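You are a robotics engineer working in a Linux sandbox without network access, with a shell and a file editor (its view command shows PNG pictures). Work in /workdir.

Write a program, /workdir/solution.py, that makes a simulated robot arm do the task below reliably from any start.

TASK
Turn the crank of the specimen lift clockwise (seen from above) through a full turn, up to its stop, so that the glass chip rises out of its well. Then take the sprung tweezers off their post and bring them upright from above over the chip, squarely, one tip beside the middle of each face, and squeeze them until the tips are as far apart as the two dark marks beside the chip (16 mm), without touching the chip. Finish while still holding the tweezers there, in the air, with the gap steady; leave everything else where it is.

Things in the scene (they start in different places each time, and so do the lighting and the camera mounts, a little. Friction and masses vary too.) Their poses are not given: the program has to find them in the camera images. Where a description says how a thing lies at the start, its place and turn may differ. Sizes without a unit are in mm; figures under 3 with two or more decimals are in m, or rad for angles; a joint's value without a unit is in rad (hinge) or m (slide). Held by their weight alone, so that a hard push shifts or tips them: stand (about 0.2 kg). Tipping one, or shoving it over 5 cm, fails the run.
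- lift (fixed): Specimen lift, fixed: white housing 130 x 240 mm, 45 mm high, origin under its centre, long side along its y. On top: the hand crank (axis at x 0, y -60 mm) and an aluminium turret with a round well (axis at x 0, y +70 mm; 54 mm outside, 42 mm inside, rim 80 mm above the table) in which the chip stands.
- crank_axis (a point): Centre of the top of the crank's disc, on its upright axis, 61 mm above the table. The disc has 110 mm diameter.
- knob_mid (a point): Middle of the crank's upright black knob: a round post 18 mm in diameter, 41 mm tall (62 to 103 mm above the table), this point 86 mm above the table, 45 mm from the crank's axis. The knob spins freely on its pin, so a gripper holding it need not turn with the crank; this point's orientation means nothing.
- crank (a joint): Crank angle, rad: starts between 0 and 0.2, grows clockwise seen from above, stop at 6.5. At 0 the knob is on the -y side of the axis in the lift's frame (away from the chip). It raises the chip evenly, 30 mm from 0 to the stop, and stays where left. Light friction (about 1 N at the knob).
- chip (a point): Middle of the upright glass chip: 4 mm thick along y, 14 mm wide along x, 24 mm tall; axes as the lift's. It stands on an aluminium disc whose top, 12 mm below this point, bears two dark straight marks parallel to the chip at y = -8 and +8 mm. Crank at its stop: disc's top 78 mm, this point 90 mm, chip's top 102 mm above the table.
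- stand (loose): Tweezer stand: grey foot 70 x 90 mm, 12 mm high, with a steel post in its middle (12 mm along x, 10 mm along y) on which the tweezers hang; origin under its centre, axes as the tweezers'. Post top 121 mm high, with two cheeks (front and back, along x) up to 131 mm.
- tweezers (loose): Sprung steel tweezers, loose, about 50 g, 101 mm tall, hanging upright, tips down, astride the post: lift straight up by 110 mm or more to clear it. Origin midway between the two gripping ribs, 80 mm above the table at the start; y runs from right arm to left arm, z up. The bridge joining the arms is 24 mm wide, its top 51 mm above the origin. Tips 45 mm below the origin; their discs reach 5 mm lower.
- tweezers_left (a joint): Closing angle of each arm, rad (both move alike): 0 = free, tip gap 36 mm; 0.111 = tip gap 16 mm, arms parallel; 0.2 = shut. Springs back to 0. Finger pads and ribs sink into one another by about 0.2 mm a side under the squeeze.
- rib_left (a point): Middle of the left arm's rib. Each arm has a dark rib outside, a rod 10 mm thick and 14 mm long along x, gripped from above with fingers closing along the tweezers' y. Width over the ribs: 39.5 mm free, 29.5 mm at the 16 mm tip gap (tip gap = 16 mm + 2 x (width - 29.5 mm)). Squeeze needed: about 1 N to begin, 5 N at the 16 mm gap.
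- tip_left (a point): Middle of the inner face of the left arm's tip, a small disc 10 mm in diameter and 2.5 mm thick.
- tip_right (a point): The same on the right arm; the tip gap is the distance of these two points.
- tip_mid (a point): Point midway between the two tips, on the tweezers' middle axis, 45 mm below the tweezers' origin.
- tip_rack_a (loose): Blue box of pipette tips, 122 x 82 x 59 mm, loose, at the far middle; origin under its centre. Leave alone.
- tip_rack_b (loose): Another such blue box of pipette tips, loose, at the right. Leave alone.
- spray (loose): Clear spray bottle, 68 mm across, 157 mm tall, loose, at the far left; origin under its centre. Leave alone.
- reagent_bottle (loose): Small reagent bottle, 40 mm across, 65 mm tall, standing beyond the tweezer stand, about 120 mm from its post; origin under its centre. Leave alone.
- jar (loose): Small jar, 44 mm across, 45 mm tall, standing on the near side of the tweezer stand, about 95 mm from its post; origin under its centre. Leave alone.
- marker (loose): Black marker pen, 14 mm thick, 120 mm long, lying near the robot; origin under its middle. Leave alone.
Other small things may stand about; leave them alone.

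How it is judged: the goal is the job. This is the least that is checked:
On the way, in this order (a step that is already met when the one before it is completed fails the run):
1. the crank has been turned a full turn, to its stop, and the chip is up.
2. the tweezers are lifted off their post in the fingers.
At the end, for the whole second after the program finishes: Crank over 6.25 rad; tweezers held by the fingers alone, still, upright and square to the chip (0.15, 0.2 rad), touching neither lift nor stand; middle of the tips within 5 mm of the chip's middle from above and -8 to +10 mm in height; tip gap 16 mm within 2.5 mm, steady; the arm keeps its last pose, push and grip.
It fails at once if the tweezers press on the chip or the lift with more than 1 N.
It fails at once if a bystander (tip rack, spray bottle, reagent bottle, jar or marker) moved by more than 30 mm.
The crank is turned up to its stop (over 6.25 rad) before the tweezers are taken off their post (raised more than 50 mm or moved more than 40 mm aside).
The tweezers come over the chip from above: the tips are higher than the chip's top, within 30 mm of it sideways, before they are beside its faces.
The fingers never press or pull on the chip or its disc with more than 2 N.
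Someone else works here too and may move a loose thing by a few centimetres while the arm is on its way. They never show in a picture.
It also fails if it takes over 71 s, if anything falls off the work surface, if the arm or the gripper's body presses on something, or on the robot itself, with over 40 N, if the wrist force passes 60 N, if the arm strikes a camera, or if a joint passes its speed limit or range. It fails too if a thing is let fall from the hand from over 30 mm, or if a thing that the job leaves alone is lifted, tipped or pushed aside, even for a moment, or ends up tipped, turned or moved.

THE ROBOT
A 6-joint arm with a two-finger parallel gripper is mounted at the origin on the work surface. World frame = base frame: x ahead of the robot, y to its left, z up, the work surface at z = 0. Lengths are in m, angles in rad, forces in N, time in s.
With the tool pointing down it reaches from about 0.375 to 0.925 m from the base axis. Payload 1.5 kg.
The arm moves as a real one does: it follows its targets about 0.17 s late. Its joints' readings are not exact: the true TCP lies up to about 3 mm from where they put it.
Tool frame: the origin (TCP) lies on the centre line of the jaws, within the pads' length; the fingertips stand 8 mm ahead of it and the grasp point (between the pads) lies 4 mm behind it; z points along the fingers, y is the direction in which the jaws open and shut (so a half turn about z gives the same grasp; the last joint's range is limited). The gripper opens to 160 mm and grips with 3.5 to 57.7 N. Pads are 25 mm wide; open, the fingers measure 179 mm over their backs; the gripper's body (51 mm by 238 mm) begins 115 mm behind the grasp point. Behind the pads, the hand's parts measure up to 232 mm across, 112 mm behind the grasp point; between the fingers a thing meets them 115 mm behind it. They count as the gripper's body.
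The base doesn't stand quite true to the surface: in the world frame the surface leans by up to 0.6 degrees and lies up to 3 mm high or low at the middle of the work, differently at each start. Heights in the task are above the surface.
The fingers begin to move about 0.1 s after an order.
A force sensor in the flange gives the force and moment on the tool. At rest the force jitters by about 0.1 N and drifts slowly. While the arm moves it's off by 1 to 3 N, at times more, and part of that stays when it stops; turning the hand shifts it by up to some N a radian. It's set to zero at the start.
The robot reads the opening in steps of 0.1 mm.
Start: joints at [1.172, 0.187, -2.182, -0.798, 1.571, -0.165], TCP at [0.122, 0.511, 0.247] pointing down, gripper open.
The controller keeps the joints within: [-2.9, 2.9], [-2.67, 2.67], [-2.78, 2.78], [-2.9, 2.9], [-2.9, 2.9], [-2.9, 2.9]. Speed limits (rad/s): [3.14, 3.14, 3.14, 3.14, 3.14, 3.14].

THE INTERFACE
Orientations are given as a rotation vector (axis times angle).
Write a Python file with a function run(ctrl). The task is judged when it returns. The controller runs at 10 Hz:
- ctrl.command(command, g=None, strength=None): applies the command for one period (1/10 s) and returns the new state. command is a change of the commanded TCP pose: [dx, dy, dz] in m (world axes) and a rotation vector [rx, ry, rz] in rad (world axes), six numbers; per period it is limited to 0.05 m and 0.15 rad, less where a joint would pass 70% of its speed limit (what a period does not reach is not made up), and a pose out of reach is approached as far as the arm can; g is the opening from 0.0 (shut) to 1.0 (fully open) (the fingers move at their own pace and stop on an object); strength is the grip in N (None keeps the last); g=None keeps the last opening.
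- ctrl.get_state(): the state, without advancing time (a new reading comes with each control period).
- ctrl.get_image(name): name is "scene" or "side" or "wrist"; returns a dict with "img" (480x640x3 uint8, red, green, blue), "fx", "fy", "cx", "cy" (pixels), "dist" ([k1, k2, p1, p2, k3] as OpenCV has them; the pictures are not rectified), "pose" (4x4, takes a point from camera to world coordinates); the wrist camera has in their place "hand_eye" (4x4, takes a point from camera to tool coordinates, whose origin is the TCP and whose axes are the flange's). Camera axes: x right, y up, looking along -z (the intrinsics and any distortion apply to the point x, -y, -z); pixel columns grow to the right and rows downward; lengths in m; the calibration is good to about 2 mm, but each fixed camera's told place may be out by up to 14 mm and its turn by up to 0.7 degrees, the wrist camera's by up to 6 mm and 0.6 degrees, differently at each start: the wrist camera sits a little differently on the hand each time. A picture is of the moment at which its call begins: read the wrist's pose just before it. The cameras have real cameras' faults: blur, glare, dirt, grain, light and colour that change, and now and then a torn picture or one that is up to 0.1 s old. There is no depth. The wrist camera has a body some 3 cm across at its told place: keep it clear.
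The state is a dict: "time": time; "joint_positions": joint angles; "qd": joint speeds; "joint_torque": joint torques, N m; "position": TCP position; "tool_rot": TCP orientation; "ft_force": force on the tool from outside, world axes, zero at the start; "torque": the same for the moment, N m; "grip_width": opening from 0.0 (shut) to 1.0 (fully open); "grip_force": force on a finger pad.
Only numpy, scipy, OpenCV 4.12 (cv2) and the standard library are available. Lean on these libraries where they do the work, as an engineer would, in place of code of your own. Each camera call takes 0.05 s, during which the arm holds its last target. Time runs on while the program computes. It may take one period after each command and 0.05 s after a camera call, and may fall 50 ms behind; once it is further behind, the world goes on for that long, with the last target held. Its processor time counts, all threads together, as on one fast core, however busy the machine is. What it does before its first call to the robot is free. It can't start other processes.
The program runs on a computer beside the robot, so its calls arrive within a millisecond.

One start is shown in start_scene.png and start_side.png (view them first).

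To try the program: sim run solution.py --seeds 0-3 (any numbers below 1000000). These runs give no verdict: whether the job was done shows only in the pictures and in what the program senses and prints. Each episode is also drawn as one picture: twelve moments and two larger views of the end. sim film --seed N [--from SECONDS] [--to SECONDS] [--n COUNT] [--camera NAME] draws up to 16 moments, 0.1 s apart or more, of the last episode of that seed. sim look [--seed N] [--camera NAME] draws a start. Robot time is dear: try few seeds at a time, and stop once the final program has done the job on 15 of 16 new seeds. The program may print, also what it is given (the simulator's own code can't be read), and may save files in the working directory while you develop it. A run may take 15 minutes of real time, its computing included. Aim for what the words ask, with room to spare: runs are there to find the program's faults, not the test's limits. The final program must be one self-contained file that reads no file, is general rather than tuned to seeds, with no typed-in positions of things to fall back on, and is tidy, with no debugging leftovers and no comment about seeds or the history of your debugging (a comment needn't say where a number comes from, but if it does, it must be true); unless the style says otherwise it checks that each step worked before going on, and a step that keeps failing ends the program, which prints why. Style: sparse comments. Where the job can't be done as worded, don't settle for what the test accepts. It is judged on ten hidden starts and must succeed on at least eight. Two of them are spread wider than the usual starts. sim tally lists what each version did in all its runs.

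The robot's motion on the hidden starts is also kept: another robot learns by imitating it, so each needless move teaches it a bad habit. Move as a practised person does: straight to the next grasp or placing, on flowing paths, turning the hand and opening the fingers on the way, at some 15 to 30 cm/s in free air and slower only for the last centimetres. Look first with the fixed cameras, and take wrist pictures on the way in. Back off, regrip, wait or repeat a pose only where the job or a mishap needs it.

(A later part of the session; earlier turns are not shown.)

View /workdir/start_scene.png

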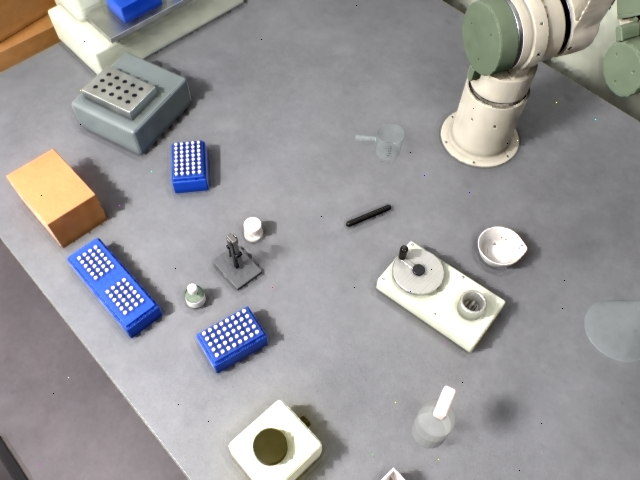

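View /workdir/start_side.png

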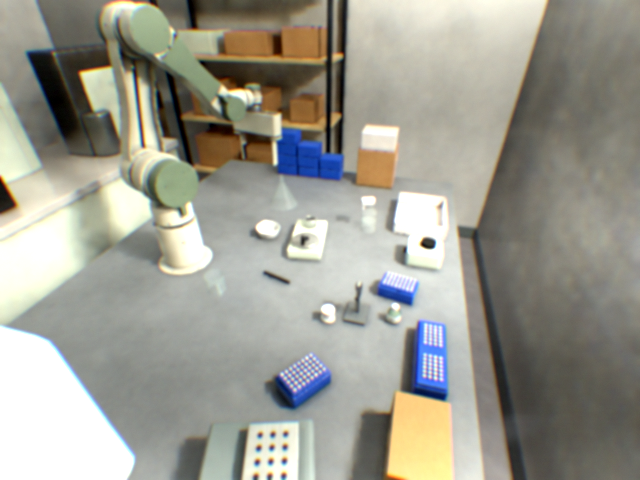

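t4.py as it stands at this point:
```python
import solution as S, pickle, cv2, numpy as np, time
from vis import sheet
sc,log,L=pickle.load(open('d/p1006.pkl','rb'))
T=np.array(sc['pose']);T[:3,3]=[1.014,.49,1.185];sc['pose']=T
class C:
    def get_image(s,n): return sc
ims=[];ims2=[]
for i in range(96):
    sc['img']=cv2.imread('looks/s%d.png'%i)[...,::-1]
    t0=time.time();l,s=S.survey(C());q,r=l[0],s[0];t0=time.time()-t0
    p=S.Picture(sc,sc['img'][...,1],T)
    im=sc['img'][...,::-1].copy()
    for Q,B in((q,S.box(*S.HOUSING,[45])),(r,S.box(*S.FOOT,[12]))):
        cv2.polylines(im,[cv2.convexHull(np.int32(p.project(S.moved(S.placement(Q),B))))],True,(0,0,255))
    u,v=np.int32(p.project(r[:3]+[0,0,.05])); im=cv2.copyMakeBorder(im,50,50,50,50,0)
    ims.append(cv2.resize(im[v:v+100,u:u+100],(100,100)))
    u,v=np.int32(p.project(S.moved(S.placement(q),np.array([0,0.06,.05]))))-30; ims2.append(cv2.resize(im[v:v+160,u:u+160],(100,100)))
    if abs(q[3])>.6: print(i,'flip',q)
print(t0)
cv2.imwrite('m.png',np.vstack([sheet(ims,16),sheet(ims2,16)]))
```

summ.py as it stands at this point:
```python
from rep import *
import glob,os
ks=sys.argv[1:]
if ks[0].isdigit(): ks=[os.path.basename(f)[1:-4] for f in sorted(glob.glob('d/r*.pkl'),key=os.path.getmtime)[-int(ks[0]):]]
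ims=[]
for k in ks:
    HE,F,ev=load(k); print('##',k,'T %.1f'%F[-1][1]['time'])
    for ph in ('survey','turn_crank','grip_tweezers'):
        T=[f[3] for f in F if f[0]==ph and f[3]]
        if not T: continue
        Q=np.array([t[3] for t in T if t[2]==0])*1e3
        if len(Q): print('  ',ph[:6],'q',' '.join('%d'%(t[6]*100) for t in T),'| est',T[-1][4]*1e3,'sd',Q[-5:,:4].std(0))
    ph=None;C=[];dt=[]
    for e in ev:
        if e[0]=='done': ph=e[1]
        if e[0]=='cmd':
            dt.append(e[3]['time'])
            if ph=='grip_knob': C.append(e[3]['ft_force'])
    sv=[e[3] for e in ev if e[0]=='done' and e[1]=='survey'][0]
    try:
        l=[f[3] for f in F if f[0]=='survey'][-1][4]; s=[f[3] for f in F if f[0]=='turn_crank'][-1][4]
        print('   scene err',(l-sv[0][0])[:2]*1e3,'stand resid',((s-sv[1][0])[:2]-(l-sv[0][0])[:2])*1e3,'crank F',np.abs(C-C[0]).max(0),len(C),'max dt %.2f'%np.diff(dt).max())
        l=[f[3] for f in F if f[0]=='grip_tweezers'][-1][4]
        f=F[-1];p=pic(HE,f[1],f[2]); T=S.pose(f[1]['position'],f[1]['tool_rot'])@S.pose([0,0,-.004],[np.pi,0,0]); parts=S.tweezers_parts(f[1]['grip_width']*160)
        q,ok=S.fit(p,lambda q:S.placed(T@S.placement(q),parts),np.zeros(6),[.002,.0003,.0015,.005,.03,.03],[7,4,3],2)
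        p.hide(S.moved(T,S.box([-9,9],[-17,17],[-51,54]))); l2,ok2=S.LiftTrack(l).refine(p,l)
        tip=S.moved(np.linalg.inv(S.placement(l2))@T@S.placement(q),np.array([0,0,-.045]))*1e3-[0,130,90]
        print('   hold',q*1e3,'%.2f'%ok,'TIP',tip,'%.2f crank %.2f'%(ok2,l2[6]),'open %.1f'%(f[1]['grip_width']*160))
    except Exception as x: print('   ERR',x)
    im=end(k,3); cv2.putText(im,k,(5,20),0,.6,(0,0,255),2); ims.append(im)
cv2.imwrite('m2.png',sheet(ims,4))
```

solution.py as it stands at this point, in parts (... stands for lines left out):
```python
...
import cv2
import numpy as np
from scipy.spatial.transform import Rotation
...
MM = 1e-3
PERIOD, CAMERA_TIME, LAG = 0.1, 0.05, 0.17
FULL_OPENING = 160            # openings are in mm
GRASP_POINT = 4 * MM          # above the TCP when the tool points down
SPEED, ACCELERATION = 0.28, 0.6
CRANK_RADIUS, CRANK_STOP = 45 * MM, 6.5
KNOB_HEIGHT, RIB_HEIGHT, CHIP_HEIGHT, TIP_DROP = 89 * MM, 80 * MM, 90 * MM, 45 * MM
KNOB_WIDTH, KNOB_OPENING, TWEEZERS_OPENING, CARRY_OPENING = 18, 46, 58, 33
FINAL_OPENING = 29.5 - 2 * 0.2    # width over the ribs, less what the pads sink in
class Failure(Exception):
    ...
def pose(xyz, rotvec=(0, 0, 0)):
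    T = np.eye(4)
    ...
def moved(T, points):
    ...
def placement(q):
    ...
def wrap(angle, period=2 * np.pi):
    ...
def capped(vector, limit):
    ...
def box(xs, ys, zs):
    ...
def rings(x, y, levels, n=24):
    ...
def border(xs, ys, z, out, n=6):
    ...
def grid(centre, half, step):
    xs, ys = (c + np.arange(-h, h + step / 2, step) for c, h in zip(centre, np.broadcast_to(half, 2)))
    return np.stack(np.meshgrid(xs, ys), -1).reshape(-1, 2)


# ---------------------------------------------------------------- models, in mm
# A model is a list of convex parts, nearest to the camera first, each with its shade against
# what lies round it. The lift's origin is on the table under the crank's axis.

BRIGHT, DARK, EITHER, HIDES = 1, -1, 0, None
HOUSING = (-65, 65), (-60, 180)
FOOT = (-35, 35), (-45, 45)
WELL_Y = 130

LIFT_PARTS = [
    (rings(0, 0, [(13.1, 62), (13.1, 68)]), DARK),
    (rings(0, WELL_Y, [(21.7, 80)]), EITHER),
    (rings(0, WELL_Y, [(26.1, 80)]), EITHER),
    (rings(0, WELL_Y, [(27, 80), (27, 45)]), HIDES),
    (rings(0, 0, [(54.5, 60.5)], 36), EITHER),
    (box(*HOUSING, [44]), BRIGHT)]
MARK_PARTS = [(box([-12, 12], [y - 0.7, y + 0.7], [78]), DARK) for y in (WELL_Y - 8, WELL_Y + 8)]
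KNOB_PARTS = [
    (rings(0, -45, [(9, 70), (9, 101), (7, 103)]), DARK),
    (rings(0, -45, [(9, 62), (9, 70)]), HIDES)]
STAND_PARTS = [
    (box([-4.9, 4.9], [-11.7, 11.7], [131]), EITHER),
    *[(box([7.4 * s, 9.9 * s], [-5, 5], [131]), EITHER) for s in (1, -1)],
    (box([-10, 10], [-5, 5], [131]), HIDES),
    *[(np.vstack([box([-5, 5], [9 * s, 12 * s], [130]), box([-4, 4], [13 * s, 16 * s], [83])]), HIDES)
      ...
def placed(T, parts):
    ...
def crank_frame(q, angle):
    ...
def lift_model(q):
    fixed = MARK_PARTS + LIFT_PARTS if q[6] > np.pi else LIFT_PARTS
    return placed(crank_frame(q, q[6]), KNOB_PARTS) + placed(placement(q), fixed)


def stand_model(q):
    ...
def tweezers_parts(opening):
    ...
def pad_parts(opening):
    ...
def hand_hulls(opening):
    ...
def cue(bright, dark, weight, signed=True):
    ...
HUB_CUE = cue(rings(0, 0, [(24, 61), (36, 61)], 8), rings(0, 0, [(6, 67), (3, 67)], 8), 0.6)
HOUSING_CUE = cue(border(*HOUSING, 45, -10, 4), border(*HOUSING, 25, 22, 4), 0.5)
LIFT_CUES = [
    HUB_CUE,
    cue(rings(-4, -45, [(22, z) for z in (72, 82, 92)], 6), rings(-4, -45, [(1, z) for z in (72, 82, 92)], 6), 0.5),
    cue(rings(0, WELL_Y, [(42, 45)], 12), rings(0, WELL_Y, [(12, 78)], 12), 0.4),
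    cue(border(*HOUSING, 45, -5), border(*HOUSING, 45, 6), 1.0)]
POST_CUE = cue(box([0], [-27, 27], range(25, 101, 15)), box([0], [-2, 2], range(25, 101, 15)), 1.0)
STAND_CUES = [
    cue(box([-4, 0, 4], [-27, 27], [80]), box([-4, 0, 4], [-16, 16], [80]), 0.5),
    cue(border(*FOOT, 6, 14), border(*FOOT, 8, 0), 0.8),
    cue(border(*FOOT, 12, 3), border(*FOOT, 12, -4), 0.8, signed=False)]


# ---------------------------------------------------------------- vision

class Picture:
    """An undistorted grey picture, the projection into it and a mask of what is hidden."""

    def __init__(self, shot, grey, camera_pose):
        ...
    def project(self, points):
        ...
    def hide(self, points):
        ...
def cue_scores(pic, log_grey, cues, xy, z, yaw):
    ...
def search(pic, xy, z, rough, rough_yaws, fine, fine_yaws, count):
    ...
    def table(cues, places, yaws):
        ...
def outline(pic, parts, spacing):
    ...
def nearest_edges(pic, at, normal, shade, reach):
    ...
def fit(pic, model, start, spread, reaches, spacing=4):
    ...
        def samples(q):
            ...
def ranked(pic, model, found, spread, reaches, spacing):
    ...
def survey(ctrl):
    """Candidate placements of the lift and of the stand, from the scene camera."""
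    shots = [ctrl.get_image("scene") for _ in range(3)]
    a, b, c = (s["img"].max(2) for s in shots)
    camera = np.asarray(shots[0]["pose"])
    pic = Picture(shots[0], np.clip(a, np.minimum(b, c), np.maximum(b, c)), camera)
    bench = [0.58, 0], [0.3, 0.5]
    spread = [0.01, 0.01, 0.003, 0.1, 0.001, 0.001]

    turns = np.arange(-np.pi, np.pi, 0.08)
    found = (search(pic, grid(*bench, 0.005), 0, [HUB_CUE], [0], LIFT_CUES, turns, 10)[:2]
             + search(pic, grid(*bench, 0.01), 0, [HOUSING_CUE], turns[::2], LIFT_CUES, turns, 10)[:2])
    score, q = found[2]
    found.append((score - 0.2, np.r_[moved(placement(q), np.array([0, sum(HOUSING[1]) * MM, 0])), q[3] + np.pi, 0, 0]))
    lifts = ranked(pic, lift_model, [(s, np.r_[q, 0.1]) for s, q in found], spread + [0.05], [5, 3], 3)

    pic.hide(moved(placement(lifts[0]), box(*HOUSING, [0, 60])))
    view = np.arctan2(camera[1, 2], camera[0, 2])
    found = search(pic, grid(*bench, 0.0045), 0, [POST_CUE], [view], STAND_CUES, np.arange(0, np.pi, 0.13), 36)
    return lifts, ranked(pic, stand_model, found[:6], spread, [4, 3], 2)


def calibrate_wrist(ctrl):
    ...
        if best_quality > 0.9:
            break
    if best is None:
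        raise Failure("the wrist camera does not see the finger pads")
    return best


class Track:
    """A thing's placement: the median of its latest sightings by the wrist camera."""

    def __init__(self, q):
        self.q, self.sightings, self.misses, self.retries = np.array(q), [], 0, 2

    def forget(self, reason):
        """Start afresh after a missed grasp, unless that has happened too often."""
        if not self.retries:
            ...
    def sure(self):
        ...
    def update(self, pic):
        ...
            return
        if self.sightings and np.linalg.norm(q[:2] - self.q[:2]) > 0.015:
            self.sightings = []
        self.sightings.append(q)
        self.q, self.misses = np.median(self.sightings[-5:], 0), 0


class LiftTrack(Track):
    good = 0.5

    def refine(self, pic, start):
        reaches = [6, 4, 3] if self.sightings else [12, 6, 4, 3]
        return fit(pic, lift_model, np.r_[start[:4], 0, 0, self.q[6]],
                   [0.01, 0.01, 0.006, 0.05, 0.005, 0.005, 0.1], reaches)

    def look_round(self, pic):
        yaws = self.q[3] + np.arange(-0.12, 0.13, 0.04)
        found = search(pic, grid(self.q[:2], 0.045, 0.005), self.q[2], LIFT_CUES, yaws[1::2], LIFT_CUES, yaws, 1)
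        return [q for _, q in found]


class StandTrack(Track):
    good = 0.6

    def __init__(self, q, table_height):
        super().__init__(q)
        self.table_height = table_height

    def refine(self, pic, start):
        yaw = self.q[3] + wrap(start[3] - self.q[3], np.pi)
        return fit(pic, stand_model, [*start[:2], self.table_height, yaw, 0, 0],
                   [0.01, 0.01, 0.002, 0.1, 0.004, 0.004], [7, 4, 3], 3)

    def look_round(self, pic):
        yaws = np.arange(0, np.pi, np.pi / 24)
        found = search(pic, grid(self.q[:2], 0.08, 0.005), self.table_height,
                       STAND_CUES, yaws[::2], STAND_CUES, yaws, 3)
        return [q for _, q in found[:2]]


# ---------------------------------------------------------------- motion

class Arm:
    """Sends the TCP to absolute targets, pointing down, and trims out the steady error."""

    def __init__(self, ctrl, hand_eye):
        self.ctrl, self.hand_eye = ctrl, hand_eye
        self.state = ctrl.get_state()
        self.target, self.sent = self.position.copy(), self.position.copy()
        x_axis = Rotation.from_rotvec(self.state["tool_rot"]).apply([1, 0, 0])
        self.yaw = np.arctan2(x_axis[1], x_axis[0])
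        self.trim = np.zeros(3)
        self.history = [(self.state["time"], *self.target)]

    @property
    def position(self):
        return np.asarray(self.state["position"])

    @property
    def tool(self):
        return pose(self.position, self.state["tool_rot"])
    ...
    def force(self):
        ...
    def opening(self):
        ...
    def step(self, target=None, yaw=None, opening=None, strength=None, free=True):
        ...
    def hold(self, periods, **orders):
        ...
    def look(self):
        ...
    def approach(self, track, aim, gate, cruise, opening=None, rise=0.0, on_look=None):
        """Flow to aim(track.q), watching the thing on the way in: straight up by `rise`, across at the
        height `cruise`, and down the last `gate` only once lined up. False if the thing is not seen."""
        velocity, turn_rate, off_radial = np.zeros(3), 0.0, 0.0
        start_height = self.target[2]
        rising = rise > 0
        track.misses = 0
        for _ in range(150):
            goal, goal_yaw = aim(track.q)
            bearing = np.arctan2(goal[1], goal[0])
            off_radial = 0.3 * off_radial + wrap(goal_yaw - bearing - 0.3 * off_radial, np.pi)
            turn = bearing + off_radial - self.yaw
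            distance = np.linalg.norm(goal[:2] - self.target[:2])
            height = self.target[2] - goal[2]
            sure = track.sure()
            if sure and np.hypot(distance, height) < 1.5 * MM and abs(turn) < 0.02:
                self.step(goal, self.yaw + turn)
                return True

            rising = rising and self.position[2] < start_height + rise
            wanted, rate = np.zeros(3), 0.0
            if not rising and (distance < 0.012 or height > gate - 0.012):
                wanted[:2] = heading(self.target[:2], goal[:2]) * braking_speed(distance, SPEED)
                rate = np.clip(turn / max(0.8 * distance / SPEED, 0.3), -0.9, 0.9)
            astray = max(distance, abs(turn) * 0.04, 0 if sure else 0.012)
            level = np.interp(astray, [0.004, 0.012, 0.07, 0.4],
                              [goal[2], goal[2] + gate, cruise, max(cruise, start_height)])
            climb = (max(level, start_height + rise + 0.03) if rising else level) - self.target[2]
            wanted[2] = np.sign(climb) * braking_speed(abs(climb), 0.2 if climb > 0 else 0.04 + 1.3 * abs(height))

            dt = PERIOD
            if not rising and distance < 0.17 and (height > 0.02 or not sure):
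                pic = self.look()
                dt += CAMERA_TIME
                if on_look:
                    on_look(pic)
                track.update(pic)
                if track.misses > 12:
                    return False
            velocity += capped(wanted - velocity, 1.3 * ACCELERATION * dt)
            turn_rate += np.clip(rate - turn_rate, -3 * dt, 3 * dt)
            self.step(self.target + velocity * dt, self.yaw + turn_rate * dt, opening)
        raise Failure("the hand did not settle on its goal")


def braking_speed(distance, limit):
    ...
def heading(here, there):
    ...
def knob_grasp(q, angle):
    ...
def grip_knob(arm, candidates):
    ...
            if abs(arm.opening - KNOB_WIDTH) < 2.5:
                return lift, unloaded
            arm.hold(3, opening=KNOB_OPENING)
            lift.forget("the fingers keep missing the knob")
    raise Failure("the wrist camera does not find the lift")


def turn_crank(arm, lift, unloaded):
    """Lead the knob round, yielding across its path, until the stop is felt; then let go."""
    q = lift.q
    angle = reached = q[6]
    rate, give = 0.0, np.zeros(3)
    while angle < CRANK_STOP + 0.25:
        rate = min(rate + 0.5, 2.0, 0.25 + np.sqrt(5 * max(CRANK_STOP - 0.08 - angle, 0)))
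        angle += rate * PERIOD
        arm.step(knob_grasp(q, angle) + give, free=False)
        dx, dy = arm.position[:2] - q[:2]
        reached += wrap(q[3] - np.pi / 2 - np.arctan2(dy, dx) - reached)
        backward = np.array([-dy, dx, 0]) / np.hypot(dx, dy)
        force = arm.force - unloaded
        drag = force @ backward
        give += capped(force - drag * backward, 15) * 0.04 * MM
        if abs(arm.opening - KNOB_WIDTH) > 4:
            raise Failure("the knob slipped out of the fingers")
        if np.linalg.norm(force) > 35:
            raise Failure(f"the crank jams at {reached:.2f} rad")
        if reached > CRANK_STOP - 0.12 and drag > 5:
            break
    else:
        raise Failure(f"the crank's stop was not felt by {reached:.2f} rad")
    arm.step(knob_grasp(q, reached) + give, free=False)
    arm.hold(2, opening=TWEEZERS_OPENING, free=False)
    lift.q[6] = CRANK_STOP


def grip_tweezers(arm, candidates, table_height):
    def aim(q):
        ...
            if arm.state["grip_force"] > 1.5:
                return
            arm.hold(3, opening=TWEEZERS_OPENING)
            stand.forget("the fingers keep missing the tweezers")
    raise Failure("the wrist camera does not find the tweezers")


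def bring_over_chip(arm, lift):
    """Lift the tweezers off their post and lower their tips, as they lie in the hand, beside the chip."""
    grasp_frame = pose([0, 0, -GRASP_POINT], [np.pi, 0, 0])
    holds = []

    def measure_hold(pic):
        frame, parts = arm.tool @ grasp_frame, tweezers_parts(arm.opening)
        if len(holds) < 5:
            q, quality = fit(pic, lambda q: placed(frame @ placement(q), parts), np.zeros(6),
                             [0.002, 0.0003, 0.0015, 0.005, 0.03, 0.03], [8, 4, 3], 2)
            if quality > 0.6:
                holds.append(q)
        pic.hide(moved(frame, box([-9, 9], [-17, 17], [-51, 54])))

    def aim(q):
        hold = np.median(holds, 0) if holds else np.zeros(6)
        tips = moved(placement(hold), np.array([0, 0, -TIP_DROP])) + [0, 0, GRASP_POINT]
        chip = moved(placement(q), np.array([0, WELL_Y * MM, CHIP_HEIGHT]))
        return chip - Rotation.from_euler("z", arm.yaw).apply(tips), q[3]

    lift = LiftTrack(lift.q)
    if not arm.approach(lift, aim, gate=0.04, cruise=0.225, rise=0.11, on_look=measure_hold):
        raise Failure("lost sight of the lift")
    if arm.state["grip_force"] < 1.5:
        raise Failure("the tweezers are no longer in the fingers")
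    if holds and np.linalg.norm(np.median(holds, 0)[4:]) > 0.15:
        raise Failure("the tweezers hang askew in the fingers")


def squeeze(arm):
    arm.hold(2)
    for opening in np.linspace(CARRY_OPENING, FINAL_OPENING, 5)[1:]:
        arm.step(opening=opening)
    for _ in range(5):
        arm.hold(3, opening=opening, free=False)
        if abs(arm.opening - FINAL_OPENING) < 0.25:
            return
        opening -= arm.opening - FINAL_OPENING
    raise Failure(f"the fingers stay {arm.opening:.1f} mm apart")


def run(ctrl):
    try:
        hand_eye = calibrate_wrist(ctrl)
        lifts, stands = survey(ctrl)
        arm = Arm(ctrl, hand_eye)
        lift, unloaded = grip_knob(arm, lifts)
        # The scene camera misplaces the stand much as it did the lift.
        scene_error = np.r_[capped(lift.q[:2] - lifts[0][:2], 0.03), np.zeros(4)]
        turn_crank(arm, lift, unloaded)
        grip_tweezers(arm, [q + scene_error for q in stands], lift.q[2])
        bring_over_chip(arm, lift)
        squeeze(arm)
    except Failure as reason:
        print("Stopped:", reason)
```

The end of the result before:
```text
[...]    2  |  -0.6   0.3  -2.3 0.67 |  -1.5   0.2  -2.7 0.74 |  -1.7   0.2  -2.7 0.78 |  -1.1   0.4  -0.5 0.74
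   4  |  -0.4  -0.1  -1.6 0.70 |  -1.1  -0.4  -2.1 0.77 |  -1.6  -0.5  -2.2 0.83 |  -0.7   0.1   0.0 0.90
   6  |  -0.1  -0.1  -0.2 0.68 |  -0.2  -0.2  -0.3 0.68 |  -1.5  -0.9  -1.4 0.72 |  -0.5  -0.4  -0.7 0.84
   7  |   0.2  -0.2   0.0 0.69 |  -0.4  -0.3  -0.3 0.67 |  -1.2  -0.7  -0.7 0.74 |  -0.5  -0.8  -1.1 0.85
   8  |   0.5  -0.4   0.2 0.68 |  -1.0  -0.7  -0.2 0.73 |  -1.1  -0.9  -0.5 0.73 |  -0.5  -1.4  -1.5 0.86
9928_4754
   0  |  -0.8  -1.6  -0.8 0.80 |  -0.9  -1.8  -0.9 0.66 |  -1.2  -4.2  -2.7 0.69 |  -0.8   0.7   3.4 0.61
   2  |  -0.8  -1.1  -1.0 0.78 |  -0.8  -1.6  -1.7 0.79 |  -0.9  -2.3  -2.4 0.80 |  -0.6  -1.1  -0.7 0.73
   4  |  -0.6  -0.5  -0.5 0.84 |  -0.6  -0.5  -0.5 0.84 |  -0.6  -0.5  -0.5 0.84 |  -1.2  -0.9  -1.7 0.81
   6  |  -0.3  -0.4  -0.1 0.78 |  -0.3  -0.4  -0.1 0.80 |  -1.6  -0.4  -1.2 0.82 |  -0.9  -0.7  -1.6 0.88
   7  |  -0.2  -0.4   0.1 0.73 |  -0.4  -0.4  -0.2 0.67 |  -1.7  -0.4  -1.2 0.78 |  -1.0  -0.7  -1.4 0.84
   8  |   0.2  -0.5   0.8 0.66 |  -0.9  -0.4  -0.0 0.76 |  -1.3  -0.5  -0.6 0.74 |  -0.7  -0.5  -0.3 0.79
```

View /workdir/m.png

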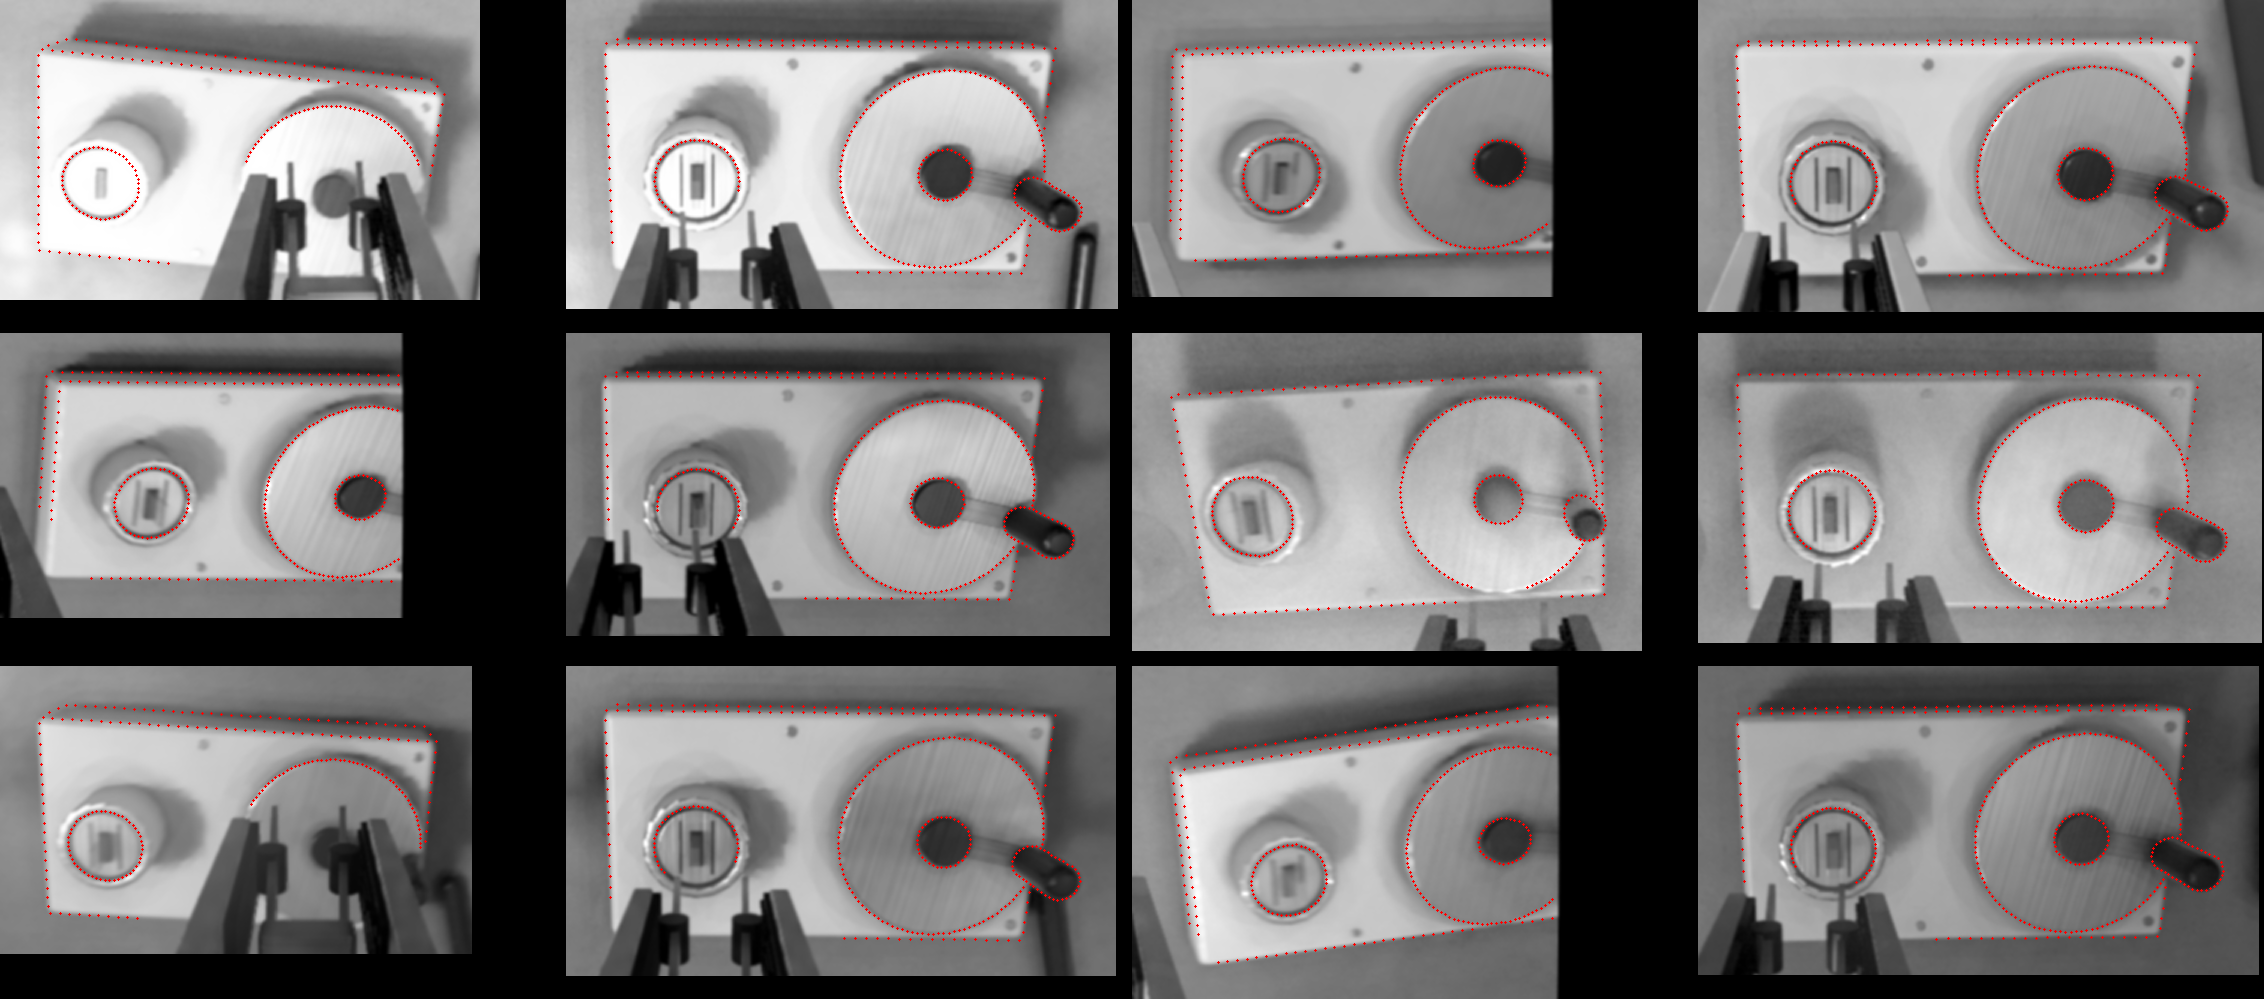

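```bash
cd /workdir; python3 - <<'E'
s=open('solution.py').read()
def rep(a,b):
    global s
    assert s.count(a)==1,a
    s=s.replace(a,b)
rep('''    (rings(0, WELL_Y, [(21.7, 80)]), EITHER),
    (rings(0, WELL_Y, [(26.1, 80)]), EITHER),
''','''    (rings(0, WELL_Y, [(21.3, 80)]), DARK),
''')
rep('''MARK_PARTS = [(box([-12, 12], [y - 0.7, y + 0.7], [78]), DARK) for y in (WELL_Y - 8, WELL_Y + 8)]
''','')
rep('''    fixed = MARK_PARTS + LIFT_PARTS if q[6] > np.pi else LIFT_PARTS
''','')
rep("placed(placement(q), fixed)","placed(placement(q), LIFT_PARTS)")
rep('''STAND_CUES = [
    cue(box([-4, 0, 4], [-27, 27], [80]), box([-4, 0, 4], [-16, 16], [80]), 0.5),
    cue(border(*FOOT, 6, 14), border(*FOOT, 8, 0), 0.8),
    cue(border(*FOOT, 12, 3), border(*FOOT, 12, -4), 0.8, signed=False)]
''','''FOOT_CUES = [
    cue(border(*FOOT, 6, 14), border(*FOOT, 8, 0), 0.8),
    cue(border(*FOOT, 12, 3), border(*FOOT, 12, -4), 0.8, signed=False)]
FAR_STAND_CUES = FOOT_CUES + [cue(box([-4, 0, 4], [-27, 27], [80]), box([-4, 0, 4], [-16, 16], [80]), 0.5)]
NEAR_STAND_CUES = FOOT_CUES + [
    cue(border(*FOOT, 12, -4), border(*FOOT, 12, 3), 0.6),
    cue(np.vstack([box([-4, 0, 4], [-25, 25], [80]), box([13], [-18, -12, 12, 18], [78])]),
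        np.vstack([box([-4, 0, 4], [-17.5, 17.5], [80]), box([5], [-18, -12, 12, 18], [80])]), 0.7),
    cue(border((-5, 5), (-12, 12), 131, 2.5, 3), border((-5, 5), (-12, 12), 131, -2.5, 3), 0.5, signed=False)]
''')
rep("[view], STAND_CUES, np.arange(0, np.pi, 0.13), 36)","[view], FAR_STAND_CUES, np.arange(0, np.pi, 0.13), 36)")
i=s.index("class LiftTrack"); j=s.index("# ---------------------------------------------------------------- motion")
s=s[:i]+'''class LiftTrack(Track):
    good, sight = 0.55, 0.17

    def refine(self, pic, start):
        return fit(pic, lift_model, [*start[:2], 0, start[3], 0, 0, 0.1],
                   [0.01, 0.01, 0.005, 0.05, 0.005, 0.005, 0.1], REACHES)

    def look_round(self, pic):
        yaws = self.q[3] + np.arange(-0.12, 0.13, 0.04)
        found = search(pic, grid(self.q[:2], 0.045, 0.005), 0, LIFT_CUES, yaws[1::2], LIFT_CUES, yaws, 1)
        return [q for _, q in found]


class RaisedLiftTrack(Track):
    """The lift seen again from over the chip. It is fixed, so every fit starts from the known place."""
    good, sight = 0.45, 0.09

    def __init__(self, q):
        self.known = np.r_[q[:4], 0, 0, CRANK_STOP]
        super().__init__(self.known)

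    def refine(self, pic, start):
        return fit(pic, lift_model, self.known, [0.003, 0.003, 0.002, 0.015, 0.004, 0.004, 0.1], REACHES[1:])

    def look_round(self, pic):
        return []


class StandTrack(Track):
    good, sight = 0.62, 0.15

    def __init__(self, q, table_height):
        super().__init__(q)
        self.table_height = table_height

    def refine(self, pic, start):
        yaw = self.q[3] + wrap(start[3] - self.q[3], np.pi)
        return fit(pic, stand_model, [*start[:2], self.table_height, yaw, 0, 0],
                   [0.01, 0.01, 0.002, 0.1, 0.004, 0.004], REACHES, 3)

    def look_round(self, pic):
        yaws = self.q[3] + np.arange(0, np.pi, np.pi / 24)
        found = search(pic, grid(self.q[:2], 0.075, 0.005), self.table_height,
                       NEAR_STAND_CUES, yaws[::2], NEAR_STAND_CUES, yaws, 3)
        return [q for _, q in found[:2]]


'''+s[j:]
rep('''class Track:
    """A thing's placement: the median of its latest sightings by the wrist camera."""
''','''REACHES = [12, 9, 6, 4, 3]


class Track:
    """A thing's placement: the median of its latest sightings by the wrist camera. These begin
    within the distance `sight`, and count when a share `good` of the outline fits."""
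''')
rep("distance < 0.17 and","distance < track.sight and")
rep("    lift.q[6] = CRANK_STOP\n","")
rep("    lift = LiftTrack(lift.q)\n    if not arm.approach(lift,","    lift = RaisedLiftTrack(lift_placement)\n    if not arm.approach(lift,")
rep("def bring_over_chip(arm, lift):","def bring_over_chip(arm, lift_placement):")
rep("bring_over_chip(arm, lift)\n","bring_over_chip(arm, lift.q)\n")
rep('''def turn_crank(arm, lift, unloaded):''','''def turn_crank(arm, q, unloaded):''')
rep("    q = lift.q\n","")
rep("turn_crank(arm, lift, unloaded)\n","turn_crank(arm, lift.q, unloaded)\n")
rep("        arm.step(opening=opening)\n","        arm.step(opening=opening, free=False)\n")
rep("q[3] + np.pi, 0, 0]))","wrap(q[3] + np.pi), 0, 0]))")
open('solution.py','w').write(s)
E
sed -i 's/S.LiftTrack(l).refine/S.RaisedLiftTrack(l).refine/' summ.py
python3 t4.py; sim run dev.py --seeds 5,16,27,62,89,95,24,47 | grep -v drawn; python3 summ.py 8
```

View /workdir/m2.png

```text
0.7557523250579834
seed 5: ran (20.44 s, 0.44 s of it while the program computed)
  peaks (forces smoothed over 0.04 s; joint_speed as a share of its limit): {'wrist_N': 15.82, 'joint_speed': 0.25}
  printed:
    key 10165_4781 calibrate_wrist 0.1 survey 0.6 grip_knob 5.7 turn_crank 10.0 grip_tweezers 14.6 bring_over_chip 18.2 squeeze 19.1 open 29.22 F 5.02
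seed 16: ran (19.51 s, 0.51 s of it while the program computed)
  peaks (forces smoothed over 0.04 s; joint_speed as a share of its limit): {'wrist_N': 15.12, 'joint_speed': 0.22}
  printed:
    key 10346_5034 calibrate_wrist 0.1 survey 0.7 grip_knob 5.8 turn_crank 10.1 grip_tweezers 14.2 bring_over_chip 17.3 squeeze 18.2 open 29.22 F 5.02
seed 27: ran (21.02 s, 0.62 s of it while the program computed)
  peaks (forces smoothed over 0.04 s; joint_speed as a share of its limit): {'wrist_N': 14.64, 'joint_speed': 0.23}
  printed:
    key 10200_5109 calibrate_wrist 0.1 survey 0.8 grip_knob 6.0 turn_crank 10.3 grip_tweezers 15.0 bring_over_chip 18.8 squeeze 19.7 open 29.22 F 5.02
seed 62: ran (19.78 s, 0.58 s of it while the program computed)
  peaks (forces smoothed over 0.04 s; joint_speed as a share of its limit): {'wrist_N': 16.28, 'joint_speed': 0.24}
  printed:
    key 10256_5103 calibrate_wrist 0.1 survey 0.8 grip_knob 5.6 turn_crank 9.8 grip_tweezers 14.2 bring_over_chip 17.5 squeeze 18.4 open 29.22 F 5.02
seed 89: ran (20.96 s, 0.41 s of it while the program computed)
  peaks (forces smoothed over 0.04 s; joint_speed as a share of its limit): {'wrist_N': 17.29, 'joint_speed': 0.32}
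  printed:
    key 10232_4949 calibrate_wrist 0.1 survey 0.6 grip_knob 5.5 turn_crank 9.8 grip_tweezers 15.1 bring_over_chip 18.7 squeeze 19.6 open 29.22 F 5.03
seed 95: ran (20.11 s, 0.61 s of it while the program computed)
  peaks (forces smoothed over 0.04 s; joint_speed as a share of its limit): {'wrist_N': 17.89, 'joint_speed': 0.24}
  printed:
    key 10232_5132 calibrate_wrist 0.1 survey 0.8 grip_knob 5.6 turn_crank 9.8 grip_tweezers 14.4 bring_over_chip 17.9 squeeze 18.8 open 29.22 F 5.02
seed 24: ran (18.64 s, 0.59 s of it while the program computed)
  peaks (forces smoothed over 0.04 s; joint_speed as a share of its limit): {'wrist_N': 18.83, 'joint_speed': 0.39}
  printed:
    key 10125_4933 calibrate_wrist 0.1 survey 0.8 grip_knob 5.4 turn_crank 9.7 grip_tweezers 13.5 bring_over_chip 16.4 squeeze 17.3 open 29.22 F 5.01
seed 47: ran (18.16 s, 0.51 s of it while the program computed)
  peaks (forces smoothed over 0.04 s; joint_speed as a share of its limit): {'wrist_N': 15.82, 'joint_speed': 0.39}
  printed:
    key 9971_5182 calibrate_wrist 0.1 survey 0.7 grip_knob 4.3 turn_crank 8.5 grip_tweezers 12.3 bring_over_chip 15.9 squeeze 16.8 open 29.22 F 5.02
8 run
## 10165_4781 T 19.1
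   survey q 76 81 74 73 72 73 72 68 72 | est [ 434.  -299.5   -5.4 -152.7   -0.2   -2.3   12.8] sd [0.5 0.1 0.6 1.5]
   turn_c q 81 87 86 85 90 88 85 85 84 85 | est [ 624.1  167.3   -3.5 -116.1    2.8   -3.9] sd [0.2 0.2 0.4 2.4]
   grip_t q 67 64 62 68 71 74 | est [ 434.  -299.4   -6.6 -156.1    1.5   -1.6 6499. ] sd [0.7 0.3 0.7 5.2]
   scene err [-2.4  9.9] stand resid [ 1.2 -0.7] crank F [ 8.6  8.6 10.2] 43 max dt 0.15
   hold [ -1.2   0.1   0.6   0.2  15.8 -12.9] 0.83 TIP [-0.6  0.6 -2.5] 0.66 crank 6.49 open 29.2
## 10346_5034 T 18.2
   survey q 83 81 87 86 84 82 83 76 63 61 | est [ 598.6 -245.4    0.3 -110.3   -2.2   -1.9    9.1] sd [0.1 0.3 1.1 4.5]
   turn_c q 79 79 77 87 86 90 92 91 84 | est [ 591.5  137.3    0.5 2977.    -2.9   -0.7] sd [0.2 0.1 0.5 2.7]
   grip_t q 80 80 76 82 83 80 | est [ 597.7 -246.9   -0.8 -112.3    0.3   -1.4 6494.5] sd [0.2 0.3 0.3 0.4]
   scene err [ -6.  -20.4] stand resid [-0.2  4.7] crank F [ 9.8  8.  11. ] 43 max dt 0.15
   hold [ -1.4   0.1   0.2  -0.2   2.6 -13.4] 0.85 TIP [-0.   0.1 -1.4] 0.85 crank 6.49 open 29.2
## 10200_5109 T 19.7
   survey q 68 72 67 68 71 70 68 67 66 | est [ 613.8 -277.1   -1.1 -124.3   -1.2   -3.   159.6] sd [0.1 0.2 0.5 1.7]
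   turn_c q 64 72 72 78 82 79 75 76 70 61 | est [451.1 272.9   0.7  -8.6   1.8  -5.7] sd [0.3 0.  0.7 2.9]
   grip_t q 74 78 75 74 74 69 | est [ 613.8 -277.4   -0.9 -124.7    0.8   -1.9 6498.6] sd [0.1 0.2 0.1 2.4]
   scene err [-10.8 -17.2] stand resid [-3.3  8.1] crank F [11.8  6.7 10.9] 43 max dt 0.15
   hold [-1.5  0.2  1.4  0.   8.5  0.3] 0.68 TIP [-0.8 -0.1 -0.2] 0.66 crank 6.48 open 29.2
## 10256_5103 T 18.4
   survey q 72 74 75 73 72 70 65 69 62 | est [ 452.9 -237.8   -0.4 -155.    -2.2   -1.4   23.3] sd [0.6 0.2 1.1 1.9]
   turn_c q 70 82 85 86 90 92 93 90 90 89 | est [619.7 182.7  -1.1 586.2  -1.4  -1.5] sd [0.2 0.1 0.3 1.4]
   grip_t q 61 68 72 64 68 68 | est [ 452.2 -237.6   -0.2 -163.     0.2   -1.7 6492.4] sd [0.1 0.2 0.1 7.7]
   scene err [-4.8  4.4] stand resid [-2.2 -0.7] crank F [ 6.   8.7 13.8] 42 max dt 0.15
   hold [ -0.8   0.1  -0.5  -0.2  -6.2 -11.4] 0.82 TIP [-1.2  0.9 -1.4] 0.68 crank 6.48 open 29.2
## 10125_4933 T 17.3
   survey q 76 83 81 81 84 85 81 76 76 | est [ 480.7 -172.4   -2.5    3.3    1.9   -1.7   43.3] sd [0.1 0.  0.3 0.8]
   turn_c q 71 78 80 79 88 91 86 87 82 | est [ 621.9   91.    -1.1 2524.1    0.6   -4.7] sd [0.3 0.2 0.4 2.9]
   grip_t q 73 80 76 72 77 79 | est [ 480.  -172.4   -3.9    2.6    1.1   -0.9 6473.9] sd [0.1 0.1 0.3 1.2]
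   scene err [-2.7 -4.4] stand resid [1.5 2.5] crank F [ 9.8  7.3 13.9] 43 max dt 0.15
   hold [ -0.7   0.2   0.9   0.4  26.5 -11.9] 0.85 TIP [-1.1  0.1 -2.1] 0.73 crank 6.47 open 29.2
## 10232_4949 T 19.6
   survey q 73 77 76 75 75 77 69 72 62 | est [ 449.3 -243.5   -0.7 -338.8    0.3   -2.1    6.9] sd [0.4 0.2 0.6 1.4]
   turn_c q 61 62 78 75 84 78 83 87 89 87 85 89 86 81 77 | est [ 522.   273.7    1.7 3456.1    3.3   -0.3] sd [0.1 0.2 0.7 2.2]
   grip_t q 70 73 79 80 81 74 | est [ 447.9 -243.    -2.4 -340.1    0.8   -1.5 6483. ] sd [0.3 0.3 0.4 3.5]
   scene err [-2.7 -6.9] stand resid [-13.3  13.2] crank F [ 9.1  7.8 12.3] 43 max dt 0.15
   hold [-0.7  0.2  0.4 -0.2 18.7 -8.5] 0.82 TIP [-0.8  1.2 -2. ] 0.72 crank 6.47 open 29.2
## 9971_5182 T 16.8
   survey q 64 82 82 83 87 86 83 81 80 | est [ 440.   152.5   -5.3 -279.8   -2.8   -1.8  176.7] sd [0.1 0.3 0.3 0.4]
   turn_c q 67 82 84 86 91 91 88 84 81 | est [ 676.  -101.7   -5.8  811.9   -1.5   -0.3] sd [0.2 0.2 0.3 3.5]
   grip_t q 89 85 76 68 75 79 | est [ 439.3  152.3   -5.  -280.3    0.2   -0.4 6482.3] sd [0.2 0.1 0.5 1.7]
   scene err [-8.7  4.9] stand resid [-1.  -3.6] crank F [11.8  5.5 13.6] 42 max dt 0.15
   hold [ -0.4   0.2   0.7  -0.  -14.9  20.7] 0.89 TIP [-1.8 -0.5 -2.9] 0.70 crank 6.48 open 29.2
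## 10232_5132 T 18.8
   survey q 87 88 88 83 84 81 73 72 68 | est [ 451.1 -225.1   -1.9  -86.7   -1.8   -1.5   60.8] sd [0.6 0.1 1.  0.5]
   turn_c q 66 77 84 87 88 92 90 91 93 91 | est [664.9 234.7  -2.5 116.5  -1.8   0.7] sd [0.1 0.1 0.2 2.8]
   grip_t q 60 64 69 71 69 69 | est [ 449.4 -225.4   -3.8  -99.4    1.2   -1.2 6471.1] sd [0.3 0.1 0.3 4.1]
   scene err [-7.4  5.9] stand resid [-4.   3.1] crank F [ 7.7  7.8 13.3] 42 max dt 0.15
   hold [-0.1  0.1  0.7  0.  10.3 -1.8] 0.82 TIP [-0.9  1.5 -1.4] 0.77 crank 6.47 open 29.2
```

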